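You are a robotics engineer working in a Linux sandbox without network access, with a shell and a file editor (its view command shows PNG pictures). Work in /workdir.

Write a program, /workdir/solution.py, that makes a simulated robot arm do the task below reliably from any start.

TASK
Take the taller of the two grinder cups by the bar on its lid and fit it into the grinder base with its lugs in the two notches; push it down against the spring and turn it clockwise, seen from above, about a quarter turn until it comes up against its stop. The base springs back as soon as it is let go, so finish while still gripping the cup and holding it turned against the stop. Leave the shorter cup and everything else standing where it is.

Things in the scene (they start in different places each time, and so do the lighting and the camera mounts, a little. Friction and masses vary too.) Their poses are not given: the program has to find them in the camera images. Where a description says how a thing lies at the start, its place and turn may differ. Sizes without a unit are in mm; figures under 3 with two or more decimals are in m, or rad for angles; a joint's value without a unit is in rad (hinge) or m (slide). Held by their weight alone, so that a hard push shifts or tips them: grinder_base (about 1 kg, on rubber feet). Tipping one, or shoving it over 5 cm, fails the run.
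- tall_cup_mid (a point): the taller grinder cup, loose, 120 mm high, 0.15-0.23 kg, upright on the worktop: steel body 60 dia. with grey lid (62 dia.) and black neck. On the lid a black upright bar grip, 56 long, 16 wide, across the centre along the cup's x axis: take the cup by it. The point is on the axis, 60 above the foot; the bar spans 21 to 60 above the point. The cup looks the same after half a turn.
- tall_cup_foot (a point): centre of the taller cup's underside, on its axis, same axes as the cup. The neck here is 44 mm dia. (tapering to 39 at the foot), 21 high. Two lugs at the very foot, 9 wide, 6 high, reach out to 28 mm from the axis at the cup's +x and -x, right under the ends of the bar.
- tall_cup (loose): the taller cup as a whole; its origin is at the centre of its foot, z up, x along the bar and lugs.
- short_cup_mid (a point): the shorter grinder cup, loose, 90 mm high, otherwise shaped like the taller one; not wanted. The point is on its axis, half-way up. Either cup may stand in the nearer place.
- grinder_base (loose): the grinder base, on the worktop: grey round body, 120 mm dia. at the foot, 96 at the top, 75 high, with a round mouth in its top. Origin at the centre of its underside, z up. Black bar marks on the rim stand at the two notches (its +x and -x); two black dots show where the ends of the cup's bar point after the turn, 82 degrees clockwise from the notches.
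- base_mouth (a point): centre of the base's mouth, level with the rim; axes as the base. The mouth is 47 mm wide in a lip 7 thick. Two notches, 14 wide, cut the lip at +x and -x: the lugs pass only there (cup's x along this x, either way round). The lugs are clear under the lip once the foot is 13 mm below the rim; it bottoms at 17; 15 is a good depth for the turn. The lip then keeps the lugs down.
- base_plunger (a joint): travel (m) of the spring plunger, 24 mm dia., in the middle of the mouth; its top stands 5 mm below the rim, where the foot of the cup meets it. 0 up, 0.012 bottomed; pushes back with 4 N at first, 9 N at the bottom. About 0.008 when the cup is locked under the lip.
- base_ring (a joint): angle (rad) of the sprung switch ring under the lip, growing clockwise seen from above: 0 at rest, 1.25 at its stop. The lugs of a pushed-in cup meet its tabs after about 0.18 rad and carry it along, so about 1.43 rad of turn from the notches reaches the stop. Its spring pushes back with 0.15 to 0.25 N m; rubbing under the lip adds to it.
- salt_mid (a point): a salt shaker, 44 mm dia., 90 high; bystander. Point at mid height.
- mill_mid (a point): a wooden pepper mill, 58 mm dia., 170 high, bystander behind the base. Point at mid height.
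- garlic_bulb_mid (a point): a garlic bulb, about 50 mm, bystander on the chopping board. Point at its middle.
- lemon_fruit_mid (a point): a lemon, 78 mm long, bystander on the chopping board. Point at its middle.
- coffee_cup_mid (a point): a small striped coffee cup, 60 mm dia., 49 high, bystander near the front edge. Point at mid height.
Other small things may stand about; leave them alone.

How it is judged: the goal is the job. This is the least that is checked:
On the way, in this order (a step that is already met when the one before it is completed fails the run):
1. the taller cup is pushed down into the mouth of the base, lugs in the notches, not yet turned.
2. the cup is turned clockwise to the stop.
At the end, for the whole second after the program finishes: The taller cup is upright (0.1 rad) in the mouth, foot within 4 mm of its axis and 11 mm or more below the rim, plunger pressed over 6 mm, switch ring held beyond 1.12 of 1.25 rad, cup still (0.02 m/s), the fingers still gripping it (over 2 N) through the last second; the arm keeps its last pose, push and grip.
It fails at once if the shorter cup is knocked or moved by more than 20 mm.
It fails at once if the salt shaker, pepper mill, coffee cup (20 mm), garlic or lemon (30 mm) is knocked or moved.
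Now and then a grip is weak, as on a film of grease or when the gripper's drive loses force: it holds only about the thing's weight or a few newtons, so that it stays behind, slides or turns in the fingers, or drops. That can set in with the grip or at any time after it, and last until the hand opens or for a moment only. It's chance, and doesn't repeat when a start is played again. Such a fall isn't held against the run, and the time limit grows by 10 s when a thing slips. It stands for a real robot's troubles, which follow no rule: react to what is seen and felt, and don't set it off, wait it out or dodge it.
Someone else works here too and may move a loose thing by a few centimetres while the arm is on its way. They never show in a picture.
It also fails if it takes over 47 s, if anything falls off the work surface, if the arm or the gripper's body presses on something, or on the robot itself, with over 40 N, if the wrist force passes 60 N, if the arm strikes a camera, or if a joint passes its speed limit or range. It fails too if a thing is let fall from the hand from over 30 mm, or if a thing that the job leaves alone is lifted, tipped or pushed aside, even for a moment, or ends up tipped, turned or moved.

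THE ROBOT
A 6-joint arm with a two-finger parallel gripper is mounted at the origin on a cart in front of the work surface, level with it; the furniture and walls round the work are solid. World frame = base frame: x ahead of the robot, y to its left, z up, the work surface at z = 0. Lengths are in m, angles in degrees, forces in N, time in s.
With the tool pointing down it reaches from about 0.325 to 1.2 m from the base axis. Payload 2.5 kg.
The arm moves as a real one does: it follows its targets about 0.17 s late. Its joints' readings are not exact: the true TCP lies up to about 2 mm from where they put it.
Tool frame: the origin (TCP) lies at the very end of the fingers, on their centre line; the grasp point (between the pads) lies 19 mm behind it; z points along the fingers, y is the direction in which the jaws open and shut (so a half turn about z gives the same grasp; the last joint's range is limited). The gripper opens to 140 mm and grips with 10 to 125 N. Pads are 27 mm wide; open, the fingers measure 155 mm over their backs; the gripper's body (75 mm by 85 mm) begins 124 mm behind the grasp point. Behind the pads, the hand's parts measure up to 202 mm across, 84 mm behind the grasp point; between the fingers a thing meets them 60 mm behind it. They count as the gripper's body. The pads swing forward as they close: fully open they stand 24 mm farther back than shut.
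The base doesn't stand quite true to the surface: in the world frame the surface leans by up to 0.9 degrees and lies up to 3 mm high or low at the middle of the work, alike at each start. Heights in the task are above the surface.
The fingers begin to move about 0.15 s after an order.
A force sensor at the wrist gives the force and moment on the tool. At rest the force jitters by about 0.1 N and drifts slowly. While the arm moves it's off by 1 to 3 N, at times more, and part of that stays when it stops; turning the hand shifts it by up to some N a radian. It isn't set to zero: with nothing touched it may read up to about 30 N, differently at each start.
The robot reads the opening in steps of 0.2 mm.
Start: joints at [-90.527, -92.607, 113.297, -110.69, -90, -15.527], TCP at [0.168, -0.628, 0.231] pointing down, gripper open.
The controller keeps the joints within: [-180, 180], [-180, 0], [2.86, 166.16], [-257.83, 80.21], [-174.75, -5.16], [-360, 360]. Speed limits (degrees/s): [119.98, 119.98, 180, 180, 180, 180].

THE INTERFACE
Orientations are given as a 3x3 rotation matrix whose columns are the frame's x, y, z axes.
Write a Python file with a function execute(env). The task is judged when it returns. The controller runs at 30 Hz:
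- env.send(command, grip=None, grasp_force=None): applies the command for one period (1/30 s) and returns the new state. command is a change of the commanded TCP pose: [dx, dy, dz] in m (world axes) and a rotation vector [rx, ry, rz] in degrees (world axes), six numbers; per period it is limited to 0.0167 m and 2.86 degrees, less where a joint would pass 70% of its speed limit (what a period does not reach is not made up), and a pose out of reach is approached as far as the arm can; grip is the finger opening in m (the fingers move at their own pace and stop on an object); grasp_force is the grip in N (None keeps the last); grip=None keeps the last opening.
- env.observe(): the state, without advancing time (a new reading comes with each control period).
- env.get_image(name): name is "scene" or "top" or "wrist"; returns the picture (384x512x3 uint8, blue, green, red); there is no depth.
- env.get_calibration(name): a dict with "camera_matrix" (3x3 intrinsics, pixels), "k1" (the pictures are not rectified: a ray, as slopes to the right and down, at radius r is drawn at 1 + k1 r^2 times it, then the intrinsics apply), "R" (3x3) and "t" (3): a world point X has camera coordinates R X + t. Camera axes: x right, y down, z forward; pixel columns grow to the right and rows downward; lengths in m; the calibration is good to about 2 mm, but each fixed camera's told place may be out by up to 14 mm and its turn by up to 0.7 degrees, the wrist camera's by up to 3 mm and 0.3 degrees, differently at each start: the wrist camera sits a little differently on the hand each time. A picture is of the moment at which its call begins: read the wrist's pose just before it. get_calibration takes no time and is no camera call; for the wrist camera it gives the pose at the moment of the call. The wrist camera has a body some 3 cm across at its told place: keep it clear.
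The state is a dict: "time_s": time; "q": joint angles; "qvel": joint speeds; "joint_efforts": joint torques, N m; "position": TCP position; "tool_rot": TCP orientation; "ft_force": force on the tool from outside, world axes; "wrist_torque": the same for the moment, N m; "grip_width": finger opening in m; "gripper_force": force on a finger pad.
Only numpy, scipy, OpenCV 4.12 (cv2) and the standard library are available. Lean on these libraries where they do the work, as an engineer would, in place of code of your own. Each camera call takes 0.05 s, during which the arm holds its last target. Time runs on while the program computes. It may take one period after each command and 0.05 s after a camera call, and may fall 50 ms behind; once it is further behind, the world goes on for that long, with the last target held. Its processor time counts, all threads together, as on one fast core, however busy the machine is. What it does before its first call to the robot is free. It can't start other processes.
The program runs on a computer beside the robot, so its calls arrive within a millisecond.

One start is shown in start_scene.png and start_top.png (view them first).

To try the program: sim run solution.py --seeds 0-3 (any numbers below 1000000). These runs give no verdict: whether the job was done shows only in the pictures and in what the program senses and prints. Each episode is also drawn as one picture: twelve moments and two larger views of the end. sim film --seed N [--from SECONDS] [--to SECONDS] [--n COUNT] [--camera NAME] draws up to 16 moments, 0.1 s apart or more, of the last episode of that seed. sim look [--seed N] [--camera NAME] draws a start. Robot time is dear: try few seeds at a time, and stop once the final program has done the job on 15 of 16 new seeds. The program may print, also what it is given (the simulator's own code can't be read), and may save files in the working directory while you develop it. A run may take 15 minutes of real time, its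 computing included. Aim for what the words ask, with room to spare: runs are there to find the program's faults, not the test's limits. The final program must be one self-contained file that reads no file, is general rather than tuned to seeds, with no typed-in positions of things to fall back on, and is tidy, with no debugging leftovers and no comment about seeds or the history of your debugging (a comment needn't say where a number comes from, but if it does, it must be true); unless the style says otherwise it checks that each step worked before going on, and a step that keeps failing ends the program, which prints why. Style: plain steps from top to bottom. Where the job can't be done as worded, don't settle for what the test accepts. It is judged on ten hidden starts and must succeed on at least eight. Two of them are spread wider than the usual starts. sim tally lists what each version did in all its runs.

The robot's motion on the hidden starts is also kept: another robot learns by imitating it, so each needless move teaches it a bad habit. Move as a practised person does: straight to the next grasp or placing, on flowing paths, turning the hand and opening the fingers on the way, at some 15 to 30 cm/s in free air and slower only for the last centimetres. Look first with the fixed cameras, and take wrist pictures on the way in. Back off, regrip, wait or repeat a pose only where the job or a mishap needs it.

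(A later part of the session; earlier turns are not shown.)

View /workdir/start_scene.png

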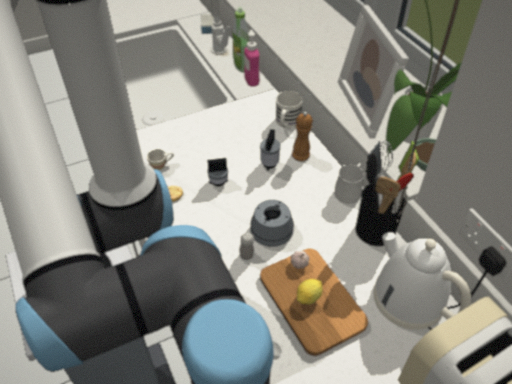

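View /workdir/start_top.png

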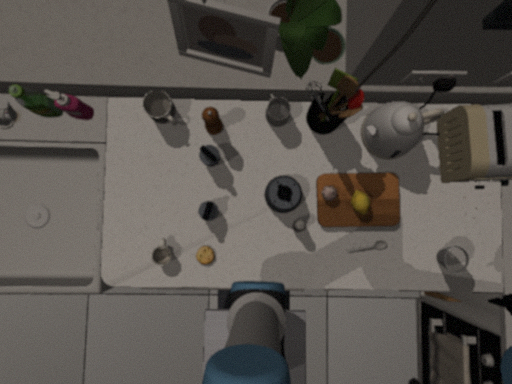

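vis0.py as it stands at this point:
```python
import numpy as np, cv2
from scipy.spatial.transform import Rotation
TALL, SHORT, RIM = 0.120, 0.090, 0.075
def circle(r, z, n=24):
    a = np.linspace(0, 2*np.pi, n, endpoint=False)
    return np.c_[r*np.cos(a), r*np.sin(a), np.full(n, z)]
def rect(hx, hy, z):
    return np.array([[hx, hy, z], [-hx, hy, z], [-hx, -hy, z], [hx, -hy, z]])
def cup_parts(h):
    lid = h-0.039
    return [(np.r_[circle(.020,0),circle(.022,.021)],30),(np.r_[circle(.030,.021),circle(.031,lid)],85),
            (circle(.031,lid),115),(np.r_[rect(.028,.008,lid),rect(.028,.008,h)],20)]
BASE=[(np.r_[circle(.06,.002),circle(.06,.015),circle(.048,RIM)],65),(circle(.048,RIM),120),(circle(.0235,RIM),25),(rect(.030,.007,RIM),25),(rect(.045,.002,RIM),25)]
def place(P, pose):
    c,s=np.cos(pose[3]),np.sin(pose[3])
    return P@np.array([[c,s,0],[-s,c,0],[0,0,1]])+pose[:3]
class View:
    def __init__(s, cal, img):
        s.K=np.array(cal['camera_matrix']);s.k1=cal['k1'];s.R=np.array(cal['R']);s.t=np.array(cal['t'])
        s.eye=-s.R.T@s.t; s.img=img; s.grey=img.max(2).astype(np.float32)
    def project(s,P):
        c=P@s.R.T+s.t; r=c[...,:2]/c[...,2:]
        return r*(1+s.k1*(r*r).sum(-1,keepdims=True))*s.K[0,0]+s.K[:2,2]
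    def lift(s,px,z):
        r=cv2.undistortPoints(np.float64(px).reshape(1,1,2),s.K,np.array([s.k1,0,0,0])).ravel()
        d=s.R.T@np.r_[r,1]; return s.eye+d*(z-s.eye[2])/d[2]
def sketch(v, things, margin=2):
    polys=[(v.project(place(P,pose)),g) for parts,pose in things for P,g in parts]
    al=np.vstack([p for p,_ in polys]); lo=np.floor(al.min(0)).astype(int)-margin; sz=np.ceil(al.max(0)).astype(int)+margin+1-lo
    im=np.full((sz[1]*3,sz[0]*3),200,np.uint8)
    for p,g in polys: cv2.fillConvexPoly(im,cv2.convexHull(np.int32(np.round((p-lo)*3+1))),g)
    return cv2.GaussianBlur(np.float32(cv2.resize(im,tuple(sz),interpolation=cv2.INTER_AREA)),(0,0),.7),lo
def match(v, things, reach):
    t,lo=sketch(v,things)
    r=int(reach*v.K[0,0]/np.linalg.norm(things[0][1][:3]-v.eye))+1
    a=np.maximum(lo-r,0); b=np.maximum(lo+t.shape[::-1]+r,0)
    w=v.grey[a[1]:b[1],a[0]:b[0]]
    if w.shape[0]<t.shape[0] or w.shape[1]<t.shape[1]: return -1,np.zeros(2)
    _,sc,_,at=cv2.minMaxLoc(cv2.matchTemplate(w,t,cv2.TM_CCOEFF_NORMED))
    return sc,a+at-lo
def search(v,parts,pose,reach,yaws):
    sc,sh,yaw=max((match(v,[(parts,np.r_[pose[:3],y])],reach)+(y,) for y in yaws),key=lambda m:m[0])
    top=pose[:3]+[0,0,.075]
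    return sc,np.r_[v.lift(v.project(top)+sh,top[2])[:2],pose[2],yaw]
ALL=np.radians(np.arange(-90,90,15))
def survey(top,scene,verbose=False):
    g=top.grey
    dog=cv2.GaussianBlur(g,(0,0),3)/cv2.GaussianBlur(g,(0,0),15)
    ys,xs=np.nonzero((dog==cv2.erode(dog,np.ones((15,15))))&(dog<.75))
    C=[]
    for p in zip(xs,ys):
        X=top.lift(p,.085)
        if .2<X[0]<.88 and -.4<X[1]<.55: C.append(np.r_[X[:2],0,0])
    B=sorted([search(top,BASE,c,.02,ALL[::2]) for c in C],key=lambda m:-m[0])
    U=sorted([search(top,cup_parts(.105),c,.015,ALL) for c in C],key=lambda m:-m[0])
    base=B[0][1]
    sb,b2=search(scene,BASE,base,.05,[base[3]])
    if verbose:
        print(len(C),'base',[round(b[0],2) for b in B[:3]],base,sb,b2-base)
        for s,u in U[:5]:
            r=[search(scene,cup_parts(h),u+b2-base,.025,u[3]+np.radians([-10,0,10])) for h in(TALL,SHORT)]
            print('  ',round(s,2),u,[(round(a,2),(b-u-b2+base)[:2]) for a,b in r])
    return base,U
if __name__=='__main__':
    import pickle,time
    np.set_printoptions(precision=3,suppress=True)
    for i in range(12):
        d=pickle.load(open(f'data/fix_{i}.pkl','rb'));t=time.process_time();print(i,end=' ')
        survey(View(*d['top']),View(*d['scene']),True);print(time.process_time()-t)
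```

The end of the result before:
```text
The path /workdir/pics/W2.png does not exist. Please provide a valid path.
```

```bash
cd /workdir; python3 -c "
import pickle,cv2,numpy as np
L=[l[2] for l in pickle.load(open(f'data/pro_0.pkl','rb'))[1:]]
def c(i,x,y): return cv2.resize(np.uint8(255*(L[i][y-60:y+60,x-60:x+60]/255)**.55),None,fx=5,fy=5,interpolation=cv2.INTER_CUBIC)
Z=[c(1,135,200),c(2,135,160),c(3,235,188),c(4,237,200),c(5,232,220),c(7,232,220),c(8,342,128),c(9,303,138),c(11,243,185)]
cv2.imwrite('pics/Z.png',np.vstack([np.hstack(Z[i:i+3]) for i in (0,3,6)]))
print(L[5][225,190:275,1],L[5][300,60:90,1],L[9][140,250:355,1])"
```

View /workdir/pics/Z.png

View /workdir/pics/film_16_2.png

```text
[ 51 133 211 215 205 150  74  57  57  57  57  59  59  60  56  57  59  60
  58  57  57  60  55  58  57  53  21  16  18  16  10  19   7  11  16  13
  16  16  16  20  18  14  16   9  15  15  18  14  15  14   8  21  49  58
  60  57  60  59  59  60  61  58  57  58  57  57  60  58  61  62  59  60
  58  59  59  57  60  61  80 142 210 164  59   8   9] [ 6 11 12  7 10 11  8 12 13  2  7 15  8 11 11 12  7 12  4 13  3 14  6 12
  8  4 13 12 15  7] [126 123 124 126 126 116  69  75  80  78  80  80  72  60  60  59  65  67
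  70  69  69  69  70  70  70  69  68  68  71  72  69  70  68  71  68  69
  58  27  22  21  21  26  23  18  25  12  15  22  20  24  22  22  23  18
  23  18  23  18  17  19  20  20  23  22  18  18  19  20  23  22  20  20
  19  21  20  19  29  50  65  68  70  67  68  67  69  66  69  68  69  68
  68  66  69  68  67  67  65  65  70  92 123 128 126 129 132]
```

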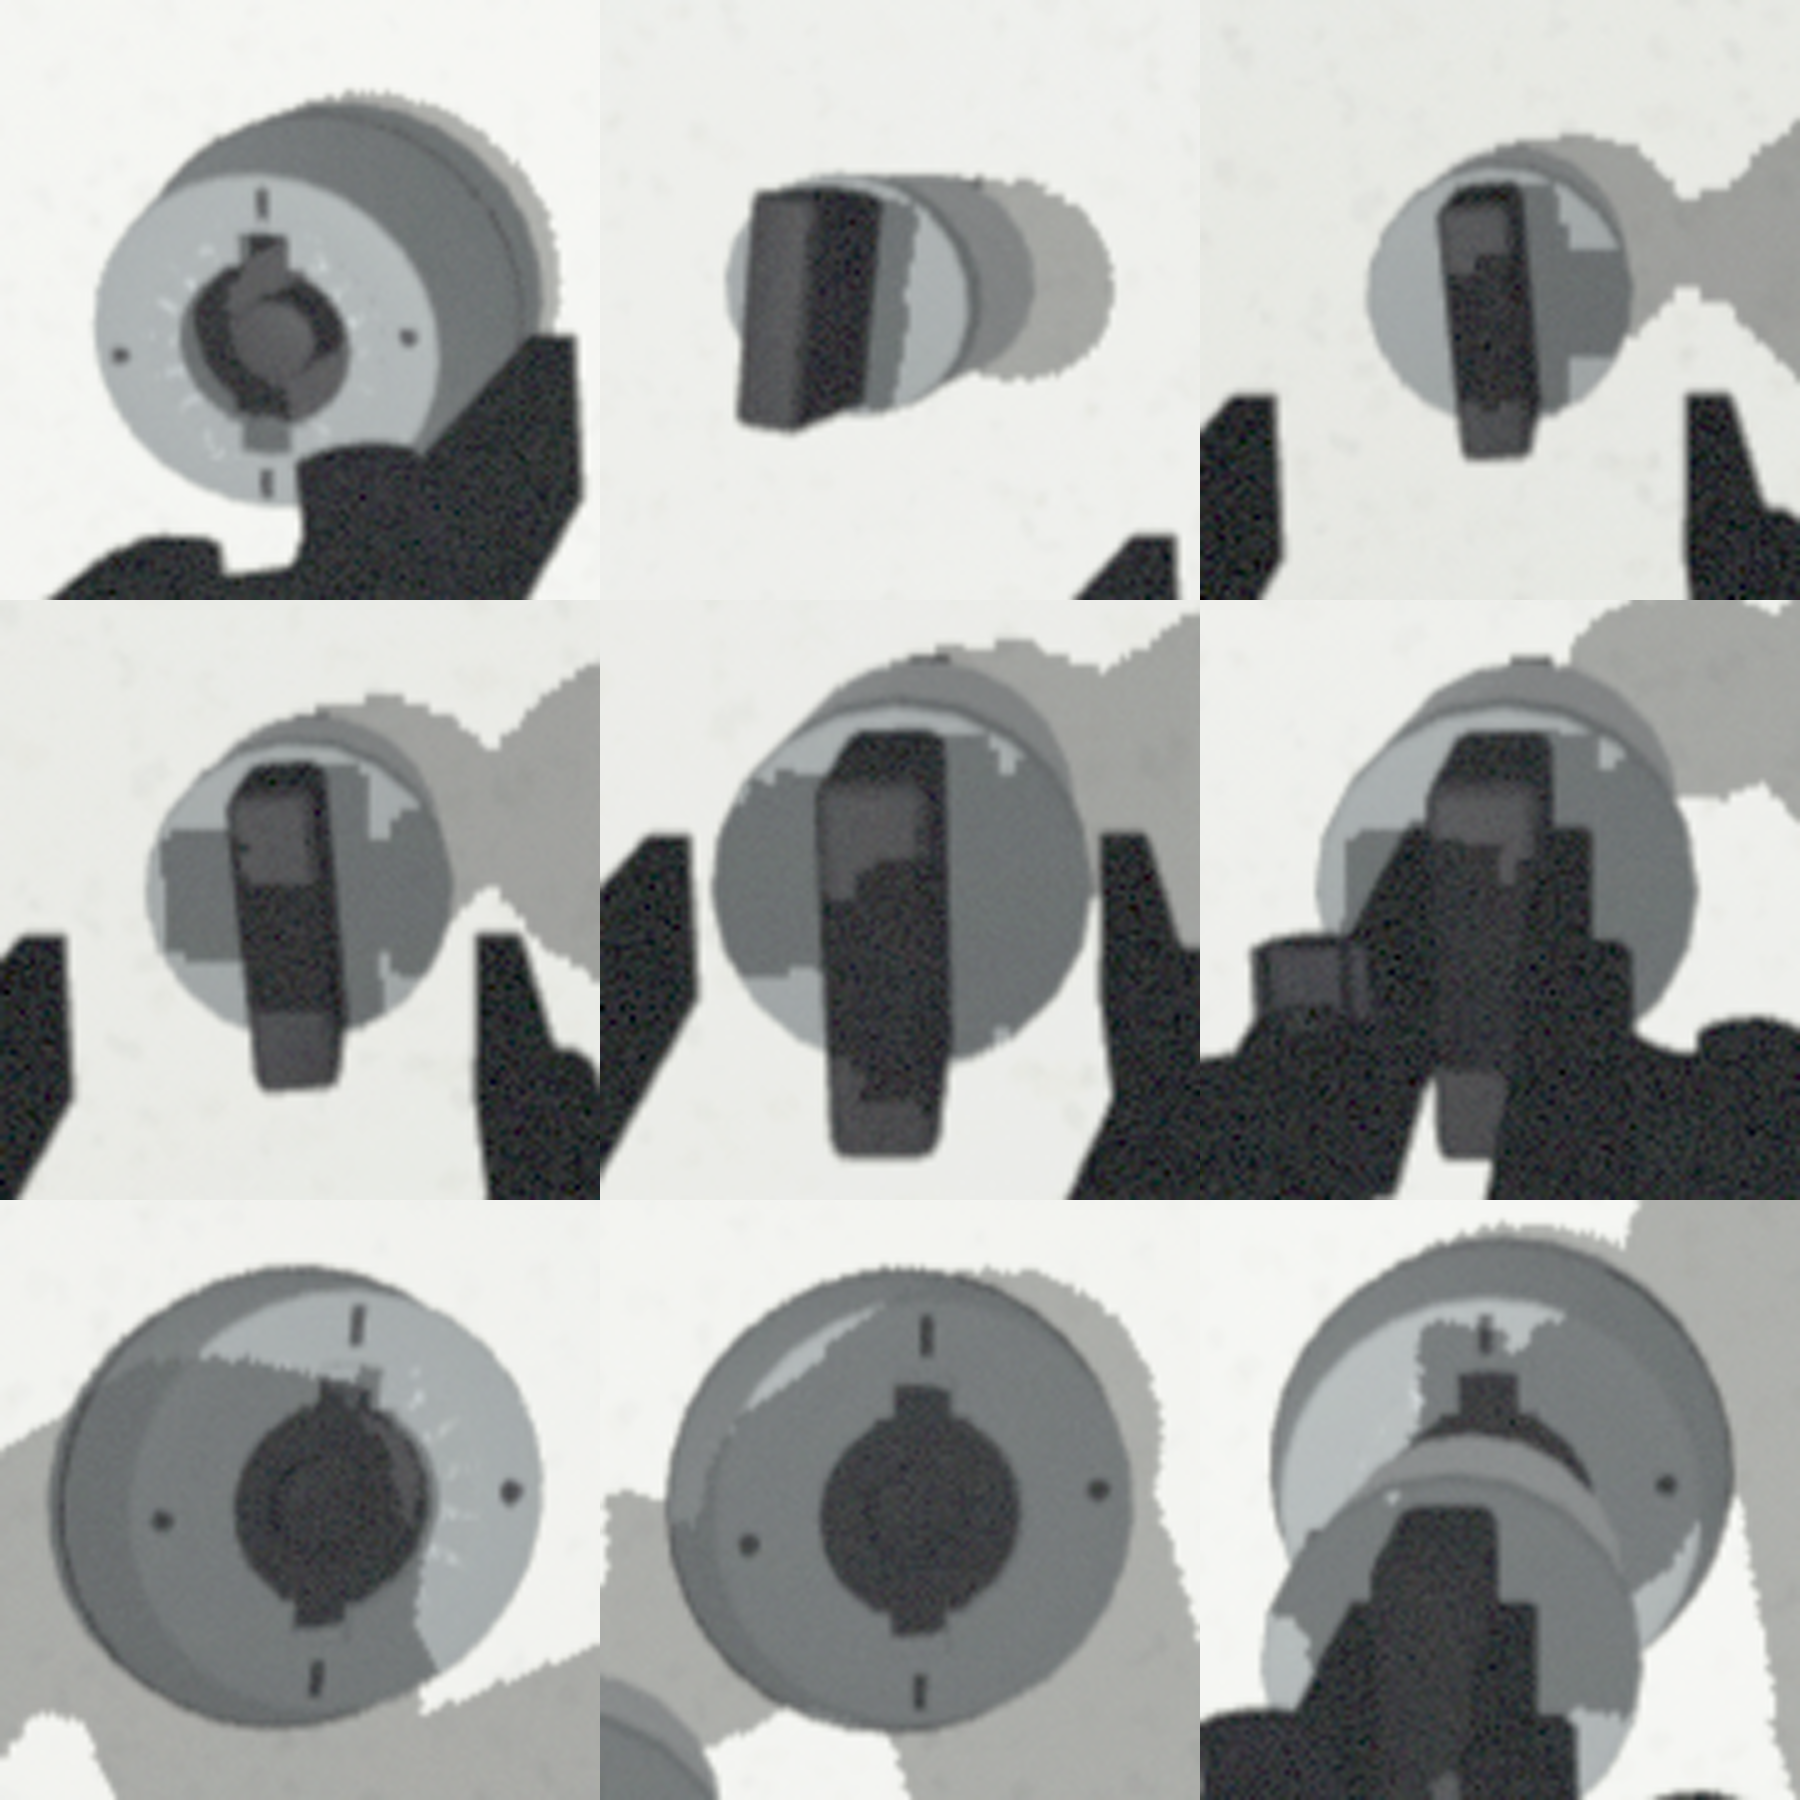

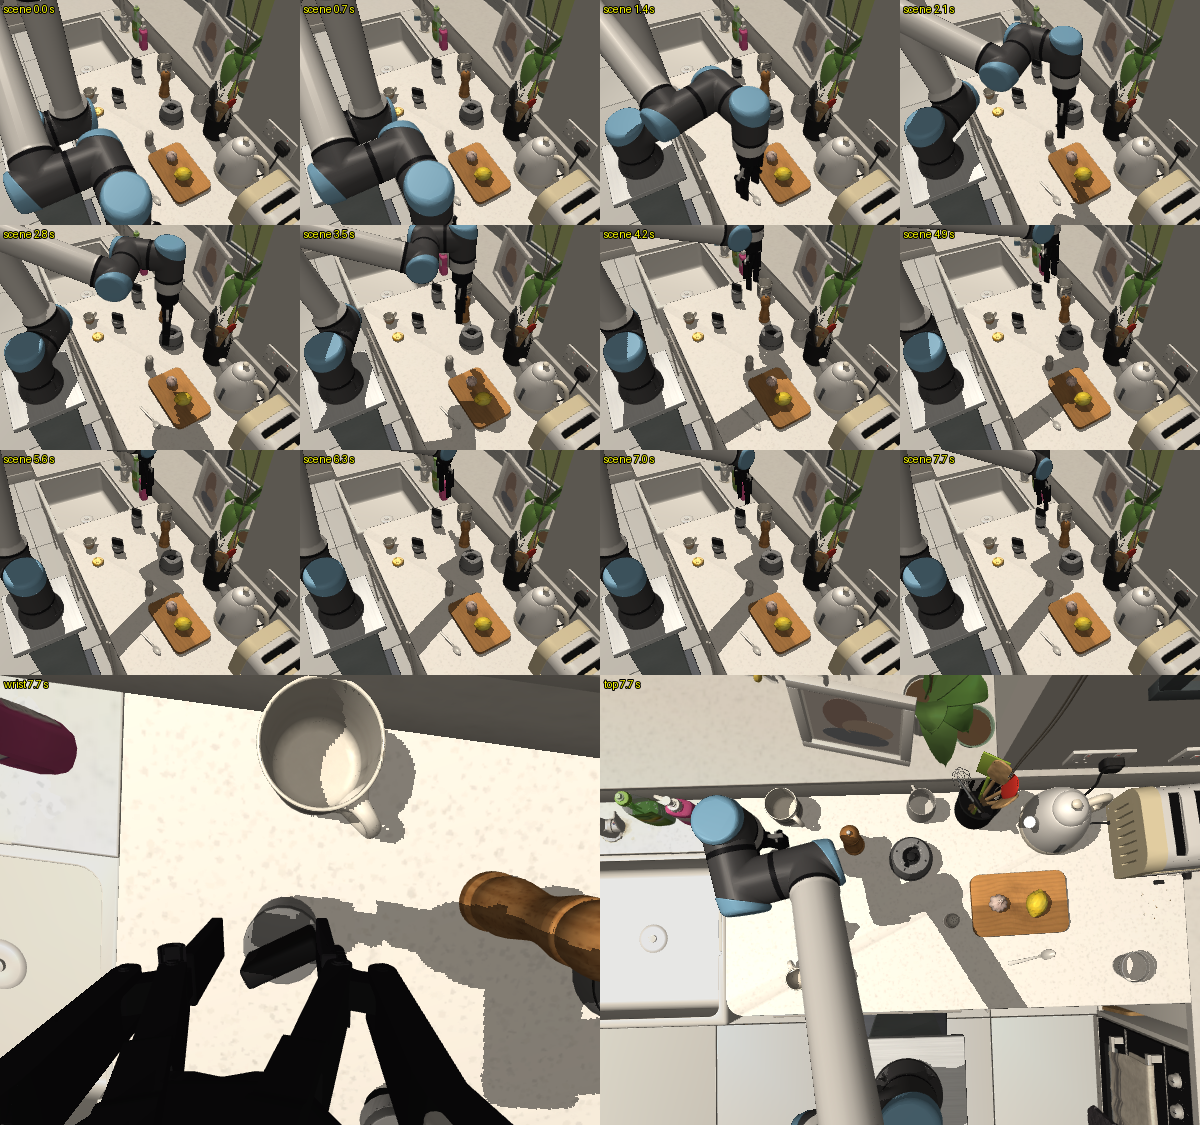

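```bash
cd /workdir; cat > part1.py <<'E'
"""Fit the taller grinder cup into the grinder base and hold it turned against the stop.

A pose is [x, y, z, yaw] in the world frame (m, rad); that of a thing is the centre of its underside.
"""
from collections import namedtuple
from itertools import permutations

import cv2
import numpy as np
from scipy.optimize import least_squares
from scipy.spatial.transform import Rotation

cv2.setNumThreads(1)

TALL, SHORT = 0.120, 0.090      # heights of the cups
BAR_HEIGHT = 0.039
RIM = 0.075                     # height of the base
FULL_TURN = 1.43                # from the notches to the stop
ALL_YAWS = np.radians(np.arange(-90, 90, 12))


# ---------------------------------------------------------------- shapes

def up(height):
    return np.array([0, 0, height, 0.0])


def half_wrap(angle):
    """The smallest angle that is the same to a thing with half-turn symmetry."""
    return (angle + np.pi / 2) % np.pi - np.pi / 2


def apart(a, b):
    return np.linalg.norm(a[:2] - b[:2])


def place(points, pose):
    c, s = np.cos(pose[3]), np.sin(pose[3])
    return points @ np.array([[c, s, 0], [-s, c, 0], [0, 0, 1]]) + pose[:3]


def compose(frame, pose):
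    return np.r_[place(pose[:3], frame), frame[3] + pose[3]]


def inverse(pose):
    return np.r_[place(-pose[:3], np.r_[0, 0, 0, -pose[3]]), -pose[3]]


def circle(radius, z, count=32):
    a = np.linspace(0, 2 * np.pi, count, endpoint=False)
    return np.c_[radius * np.cos(a), radius * np.sin(a), np.full(count, z)]


def rect(half_x, half_y, z):
    return np.array([[sx * half_x, sy * half_y, z] for sx in (-1, 1) for sy in (-1, 1)])


# A shape is a list of convex parts, back to front. An outlined part is darker than its
# surroundings in any light.
Part = namedtuple("Part", "points grey outlined")


def cup_shape(height):
    lid = height - BAR_HEIGHT
    return [Part(np.r_[circle(0.020, 0), circle(0.022, 0.021)], 30, False),
            Part(np.r_[circle(0.030, 0.022), circle(0.031, lid - 0.001)], 85, True),
            Part(circle(0.031, lid), 115, False),
            Part(np.r_[rect(0.028, 0.008, lid), rect(0.027, 0.0075, height - 0.001)], 20, True)]


def base_shape():
    dot = 0.041 * np.array([np.cos(FULL_TURN), -np.sin(FULL_TURN), 0])
    parts = [Part(np.r_[circle(0.060, 0.003), circle(0.0595, 0.016), circle(0.048, RIM)], 65, True),
             Part(circle(0.048, RIM), 120, False),
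             Part(circle(0.0235, RIM), 25, True),
             Part(rect(0.030, 0.007, RIM), 25, True)]
    for side in (-1, 1):
        parts.append(Part(rect(0.0045, 0.0015, RIM) + [side * 0.041, 0, 0], 30, True))
        parts.append(Part(circle(0.0025, RIM, 6) + side * dot, 35, True))
    return parts


def hand_hulls(opening):
    """Convex point sets that enclose the hand, about the TCP with z up."""
    hulls = [np.r_[rect(0.040, 0.065, 0.140), rect(0.040, 0.065, 0.160)]]
    for side in (-1, 1):
        def section(half_x, inner, outer, z):
            return rect(half_x, (outer - inner) / 2, z) + [0, side * (outer + inner) / 2, 0]
        pad = opening / 2
        hulls.append(np.r_[section(0.017, pad - 0.003, pad + 0.012, 0),
                           section(0.017, pad - 0.003, pad + 0.018, 0.070)])
        hulls.append(np.r_[section(0.023, pad - 0.002, pad + 0.040, 0.062),
                           section(0.024, 0.002, pad + 0.060, 0.150)])
    return hulls


TALL_CUP, SHORT_CUP, EITHER_CUP = cup_shape(TALL), cup_shape(SHORT), cup_shape((TALL + SHORT) / 2)
BASE = base_shape()


# ---------------------------------------------------------------- pictures

class View:
    """One picture with the camera's calibration at that moment."""

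    def __init__(self, calibration, image):
        self.K, self.k1 = np.array(calibration["camera_matrix"]), calibration["k1"]
        self.R, self.t = np.array(calibration["R"]), np.array(calibration["t"])
        self.eye = -self.R.T @ self.t
        self.grey = cv2.cvtColor(image, cv2.COLOR_BGR2GRAY).astype(np.float32)
        self.image = image
        self.clear = np.ones_like(self.grey)

    def project(self, points):
        local = points @ self.R.T + self.t
        ray = local[..., :2] / local[..., 2:]
        ray = ray * (1 + self.k1 * (ray * ray).sum(-1, keepdims=True))
        return ray * self.K.diagonal()[:2] + self.K[:2, 2]

    def unproject(self, pixel, z):
        ray = cv2.undistortPoints(np.float64([[pixel]]), self.K, np.array([self.k1, 0, 0, 0]))
        direction = self.R.T @ np.r_[ray.ravel(), 1]
        return self.eye + direction * (z - self.eye[2]) / direction[2]

    def shifted(self, pose, pixels):
        """The pose slid over the worktop so that its picture moves by so many pixels."""
        point = (pose + up(RIM))[:3]
        return np.r_[self.unproject(self.project(point) + pixels, point[2])[:2], pose[2:]]

    def in_pixels(self, length, pose):
        return int(length * self.K[0, 0] / np.linalg.norm((pose + up(RIM))[:3] - self.eye)) + 1

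    def hide(self, hulls, pose):
        """Mark what lies behind these convex point sets as unseen."""
        for points in hulls:
            cv2.fillConvexPoly(self.clear, cv2.convexHull(np.int32(self.project(place(points, pose)))), 0)


def sample(image, pixels):
    return cv2.remap(image, np.float32(pixels).reshape(len(pixels), -1, 2), None, cv2.INTER_LINEAR)


def crop(image, corner, size, border=cv2.BORDER_REPLICATE):
    move = np.float32([[1, 0, -corner[0]], [0, 1, -corner[1]]])
    return cv2.warpAffine(image, move, tuple(map(int, size)), flags=cv2.INTER_NEAREST, borderMode=border)


# ---------------------------------------------------------------- fixed cameras: rough poses

def match_sketch(view, things, reach):
    """Draw the (shape, pose) things and slide the drawing over the picture: (score, pixel shift)."""
    things = sorted(things, key=lambda thing: -apart(thing[1], view.eye))
    patches = [(view.project(place(part.points, pose)), part.grey) for shape, pose in things for part in shape]
    pixels = np.vstack([patch for patch, _ in patches])
    corner = np.floor(pixels.min(0)).astype(int) - 2
    size = np.ceil(pixels.max(0)).astype(int) + 3 - corner
    sketch = np.full(3 * size[::-1], 200, np.uint8)
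    for patch, grey in patches:
        cv2.fillConvexPoly(sketch, cv2.convexHull(np.int32((patch - corner) * 3 + 1.5)), grey)
    sketch = cv2.GaussianBlur(np.float32(cv2.resize(sketch, size, interpolation=cv2.INTER_AREA)), (0, 0), 0.7)
    slack = view.in_pixels(reach, things[0][1])
    window = crop(view.grey, corner - slack, size + 2 * slack)
    _, score, _, at = cv2.minMaxLoc(cv2.matchTemplate(window, sketch, cv2.TM_CCOEFF_NORMED))
    return score, np.array(at) - slack


def find_sketch(view, shape, guess, reach, yaws):
    """The best (score, pose) of a shape within reach of a guess."""
    poses = [np.r_[guess[:3], yaw] for yaw in yaws]
    score, shift, pose = max(((*match_sketch(view, [(shape, p)], reach), p) for p in poses), key=lambda m: m[0])
    return score, view.shifted(pose, shift)


def dark_spots(top):
    """Poses of the dark, colourless blobs in front of the robot."""
    ratio = cv2.GaussianBlur(top.grey, (0, 0), 3) / (cv2.blur(top.grey, (51, 51)) + 1)
    tint = (cv2.blur(top.image, (9, 9)) + 5.0) / (np.array(cv2.mean(top.image)[:3]) + 5.0)
    rows, columns = np.nonzero((ratio == cv2.erode(ratio, np.ones((15, 15)))) & (ratio < 0.8))
    spots = [np.r_[top.unproject((u, v), SHORT)[:2], 0, 0] for u, v in zip(columns, rows)
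             if tint[v, u].max() < 1.45 * tint[v, u].min()]
    return [spot for spot in spots if 0.2 < spot[0] < 0.88 and abs(spot[1]) < 0.55]


def survey(top, scene):
    """Rough poses of the base and the taller cup, or None."""
    spots = dark_spots(top)
    score, base = max((find_sketch(top, BASE, spot, 0.03, [0]) for spot in spots),
                      key=lambda m: m[0], default=(0, None))
    if score < 0.7:
        return None
    _, base = find_sketch(top, BASE, base, 0.005, ALL_YAWS)
    cups = [find_sketch(top, EITHER_CUP, spot, 0.015, ALL_YAWS) for spot in spots if apart(spot, base) > 0.07]
    cups = sorted((cup for cup in cups if cup[0] > 0.7), key=lambda m: -m[0])[:3]
    if len(cups) < 2:
        return None

    # Heights show in the slanting view only. The base tells how far the two cameras disagree.
    score, base_in_scene = find_sketch(scene, BASE, base, 0.05, [base[3]])
    offset, reach = (base_in_scene - base, 0.012) if score > 0.7 else (0, 0.035)

    def merit(pair):
        things = [(shape, pose + offset) for shape, (_, pose) in zip((TALL_CUP, SHORT_CUP), pair)]
        singly = sum(match_sketch(scene, [thing], reach)[0] for thing in things)
        return 2 * (pair[0][0] + pair[1][0]) + singly + 0.5 * match_sketch(scene, things, reach)[0]

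    (_, tall), (_, short) = max(permutations(cups, 2), key=merit)
    return base, tall, short


# ---------------------------------------------------------------- wrist camera: exact poses

def outline(view, shape, pose):
    """Points on a shape's visible outlines (own frame) and their dark-to-light directions in the picture."""
    parts = [part for part in shape if part.outlined]
    hulls = []
    for part in parts:
        pixels = view.project(place(part.points, pose))
        order = cv2.convexHull(np.float32(pixels), returnPoints=False).ravel()
        order = np.append(order, order[0])
        sides = np.diff(pixels[order], axis=0)
        lengths = np.hypot(*sides.T) + 1e-9
        normals = sides[:, ::-1] * [1, -1] / lengths[:, None]
        run = np.append(0, np.cumsum(lengths))
        at = np.interp(np.arange(0.5, run[-1], 2.0), run, np.arange(len(run)))
        side = at.astype(int)
        corners = part.points[order]
        points = corners[side] + (at - side)[:, None] * (corners[side + 1] - corners[side])
        hulls.append((points, normals[side], normals, (normals * pixels[order[:-1]]).sum(1)))
    points = np.vstack([hull[0] for hull in hulls])
    directions = np.vstack([hull[1] for hull in hulls])
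    owner = np.repeat(np.arange(len(parts)), [len(hull[0]) for hull in hulls])
    greys = np.array([part.grey for part in parts])[owner]
    pixels = view.project(place(points, pose))
    keep = np.ones(len(points), bool)
    for i, (_, _, normals, limits) in enumerate(hulls):
        inside = (pixels @ normals.T - limits).max(1) < 1
        keep &= ~(inside & (owner != i) & (greys >= parts[i].grey))
    return points[keep], directions[keep]


def seen_share(view, shape, pose):
    points, _ = outline(view, shape, pose)
    return sample(view.clear, view.project(place(points, pose))).mean()


def search_outline(view, shape, guess, reach, yaws):
    """The pose within reach of a guess whose outline agrees best with the picture's gradients."""
    pixels = view.project(place(np.vstack([part.points for part in shape]), guess))
    corner = np.floor(pixels.min(0)).astype(int) - 16
    size = (np.ceil(pixels.max(0)).astype(int) + 16 - corner) // 2
    slack = view.in_pixels(reach, guess) // 2 + 1
    window = corner - 2 * slack, 2 * size + 4 * slack
    level = cv2.pyrDown(np.log(crop(view.grey, *window) + 10))
    slope = np.dstack([cv2.Sobel(level, -1, 1, 0), cv2.Sobel(level, -1, 0, 1)])
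    clear = crop(view.clear, *window, cv2.BORDER_CONSTANT)[::2, ::2]
    slope *= (clear / (np.linalg.norm(slope, axis=2) + 1.0))[..., None]
    matches = []
    for yaw in yaws:
        pose = np.r_[guess[:3], yaw]
        points, directions = outline(view, shape, pose)
        u, v = np.clip(np.int32((view.project(place(points, pose)) - corner) / 2 + 0.5), 0, size - 1).T
        template = np.zeros((size[1], size[0], 2), np.float32)
        template[v, u] = directions / len(points)
        _, score, _, at = cv2.minMaxLoc(cv2.matchTemplate(slope, template, cv2.TM_CCORR))
        matches.append((score, 2 * (np.array(at) - slack), pose))
    _, shift, pose = max(matches, key=lambda m: m[0])
    return view.shifted(pose, shift)


def nearest_edges(view, pixels, directions, reach):
    """Distance along each direction to the likeliest dark-to-light edge, and whether there is one."""
    steps = np.arange(-reach - 2, reach + 3)
    profile = sample(view.grey, pixels[:, None] + steps[:, None] * directions[:, None])
    rise = profile[:, 2:] - profile[:, :-2]
    contrast = (rise / (profile[:, 2:] + profile[:, :-2] + 20))[:, 1:-1]
    before, here, after = rise[:, :-2], rise[:, 1:-1], rise[:, 2:]
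    is_edge = (here >= before) & (here > after) & (contrast > 0.06) & (here > 10)
    merit = is_edge * contrast * np.exp(-(steps[2:-2] / reach) ** 2)
    best = np.arange(len(pixels)), merit.argmax(1)
    bend = np.maximum(2 * here[best] - before[best] - after[best], 1e-3)
    return steps[2:-2][best[1]] + 0.5 * (after[best] - before[best]) / bend, is_edge[best]


def fit_outline(view, shape, guess, spread):
    """Fit a pose to the edges near its outline: (pose, share of the seen outline that lies on an edge).

    spread says how far each pose coordinate may be expected to differ from the guess."""
    pose = guess
    for reach in (6, 3, 2):
        points, directions = outline(view, shape, pose)
        pixels = view.project(place(points, pose))
        seen = sample(view.clear, pixels).ravel() > 0.99
        distance, found = nearest_edges(view, pixels, directions, reach)
        use = seen & found
        if use.sum() < 15:
            return guess, 0.0
        points, directions = points[use], directions[use]
        edges = pixels[use] + distance[use, None] * directions

        def misses(change):
            gaps = view.project(place(points, guess + change * spread)) - edges
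            return np.append((gaps * directions).sum(1), 0.5 * change)

        fit = least_squares(misses, (pose - guess) / spread, loss="cauchy", f_scale=reach / 4, max_nfev=8)
        pose = guess + fit.x * spread
    return pose, (np.abs(fit.fun[:-4]) < 1).sum() / seen.sum()


def locate(view, shape, guess, reach=0.06):
    """The exact pose of an upright thing near a guess, or None if the picture does not show it well."""
    if seen_share(view, shape, guess) < 0.4:
        return None
    rough = search_outline(view, shape, guess, reach, guess[3] + ALL_YAWS - ALL_YAWS[len(ALL_YAWS) // 2])
    pose, support = fit_outline(view, shape, rough, np.array([0.02, 0.02, 0.004, 0.5]))
    seen = seen_share(view, shape, pose)
    DBG('   locate', 'base' if shape is BASE else 'cup', pose, round(support, 2), round(seen, 2))
    return pose if support > 0.65 and seen > 0.5 else None
E
cat > t1.py <<'E'
exec(open('part1.py').read())
import pickle,time
DBG=print
np.set_printoptions(precision=4,suppress=True)
for i in range(12):
    d=pickle.load(open(f'data/fix_{i}.pkl','rb'));t=time.process_time()
    print(i,*survey(View(*d['top']),View(*d['scene'])),round(time.process_time()-t,2))
L=pickle.load(open('data/pro_0.pkl','rb'))[2:]
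O=[]
for n,c,im,s in L:
    v=View(c,im);tcp=np.r_[s['position'],np.arctan2(s['tool_rot'][1,0],s['tool_rot'][0,0])]
    v.hide(hand_hulls(s['grip_width']),tcp);print(tcp);R=[]
    t=time.process_time()
    if s['grip_width']<.03:
        p,q=fit_outline(v,TALL_CUP,tcp-up(.088),np.array([.01,.01,.01,.002]));print('   held',compose(inverse(tcp),p),q);R.append((TALL_CUP,p))
        v.hide([x.points*[1.1,1.1,1] for x in TALL_CUP],p)
    else:
        R.append((TALL_CUP,locate(v,TALL_CUP,np.array([.63,.34,0,.3]))))
        locate(v,TALL_CUP,np.array([.479,.205,0,-1]))
    R.append((BASE,locate(v,BASE,np.array([.55,-.03,0,-.4]))));print(time.process_time()-t)
    o=np.uint8(255*(im/255)**.6);o[v.clear==0,0]=160;o=cv2.resize(o,None,fx=2,fy=2)
    for sh,p in R:
        if p is not None:
            for x in v.project(place(outline(v,sh,p)[0],p)): cv2.circle(o,tuple(np.int32(x*2+1)),1,(0,0,255),-1)
    O.append(o)
cv2.imwrite('pics/O.png',np.vstack([np.hstack([O[0],O[3]]),np.hstack([O[7],O[10]])]))
E
python3 t1.py
```

View /workdir/pics/O.png

```text
0 [ 0.5434 -0.044   0.     -0.5236] [0.6155 0.3587 0.     0.1047] [ 0.4789  0.2078  0.     -0.9425] 0.25
1 [0.4924 0.1431 0.     0.5236] [0.6024 0.203  0.     0.1047] [0.3857 0.2235 0.     0.3142] 0.23
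2 [ 0.6485 -0.0268  0.     -0.5236] [ 0.6285  0.3351  0.     -1.1519] [ 0.4542  0.1879  0.     -0.9425] 0.19
3 [ 0.5017 -0.0829  0.      0.1047] [0.6952 0.1686 0.     1.1519] [0.4242 0.2093 0.     0.3142] 0.24
4 [ 0.6321  0.0459  0.     -0.5236] [0.6563 0.227  0.     0.733 ] [ 0.4408  0.1836  0.     -0.3142] 0.23
5 [ 0.5427  0.0922  0.     -0.3142] [0.4126 0.267  0.     0.9425] [ 0.6014  0.2798  0.     -0.3142] 0.27
6 [ 0.6408  0.0409  0.     -0.1047] [ 0.5609  0.1715  0.     -1.5708] [0.6193 0.2487 0.     0.5236] 0.21
7 [ 0.478   0.0732  0.     -0.3142] [0.6381 0.2585 0.     1.1519] [ 0.4124  0.1812  0.     -0.3142] 0.22
8 [0.6574 0.095  0.     0.3142] [0.5176 0.2771 0.     0.3142] [ 0.5995  0.1984  0.     -0.3142] 0.21
9 [ 0.5385 -0.0813  0.      0.3142] [ 0.3803  0.3417  0.     -1.3614] [ 0.6155  0.1941  0.     -0.5236] 0.2
10 [ 0.631   0.018   0.     -0.5236] [ 0.5155  0.2138  0.     -0.3142] [ 0.4252  0.2009  0.     -0.5236] 0.22
11 [ 0.4009 -0.0998  0.     -0.5236] [0.3388 0.3214 0.     0.9425] [0.6027 0.2652 0.     0.3142] 0.21
[ 0.4992 -0.201   0.26   -0.5018]
   locate base [ 0.5375 -0.0376 -0.005  -0.5758] 0.84 0.57
0.041910066000000246
[0.6156 0.2084 0.2401 0.2589]
   locate cup [ 0.6022  0.3617 -0.0102  0.0784] 0.96 1.0
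0.028791731000000098
[0.6058 0.3527 0.2004 0.0037]
   locate cup [ 0.6033  0.3601 -0.0093  0.0767] 0.95 1.0
0.03164153299999972
[ 0.6068  0.3578  0.1505 -0.    ]
   locate cup [ 0.603   0.3597 -0.0096  0.0787] 0.96 0.91
0.034229273999999865
[0.6078 0.3578 0.0888 0.0687]
   locate cup [ 0.6133  0.3593 -0.0045  0.0796] 0.39 0.63
0.0414258460000001
[0.6082 0.358  0.0883 0.0698]
   held [-0.0048  0.0005 -0.0958 -0.0005] 0.8533333333333334
0.010055444000000247
[0.608  0.3579 0.2086 0.0698]
   held [-0.005   0.0005 -0.0973 -0.0006] 0.868421052631579
0.009106413000000035
[ 0.5441  0.1005  0.2109 -0.5193]
   held [-0.0053  0.0005 -0.0982 -0.0005] 0.9333333333333333
   locate base [ 0.5376 -0.0412 -0.005  -0.5751] 0.79 1.0
0.0523861000000001
[ 0.5381  0.0517  0.2036 -0.5913]
   held [-0.0054  0.0006 -0.0986 -0.0005] 0.8933333333333333
   locate base [ 0.5378 -0.0403 -0.0021 -0.5756] 0.71 1.0
0.05336435099999992
[ 0.5373  0.0105  0.1975 -0.5936]
   held [-0.0048  0.0002 -0.0964 -0.0003] 0.6103896103896104
   locate base [ 0.5383 -0.0409 -0.0001 -0.5773] 0.81 0.89
0.0518171900000004
[ 0.5373 -0.0392  0.1901 -0.5937]
   held [-0.0043 -0.0001 -0.0939 -0.0001] 0.5064935064935064
   locate base [ 0.5372 -0.0407  0.0092 -0.5827] 0.83 0.5
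0.05325261100000045
```

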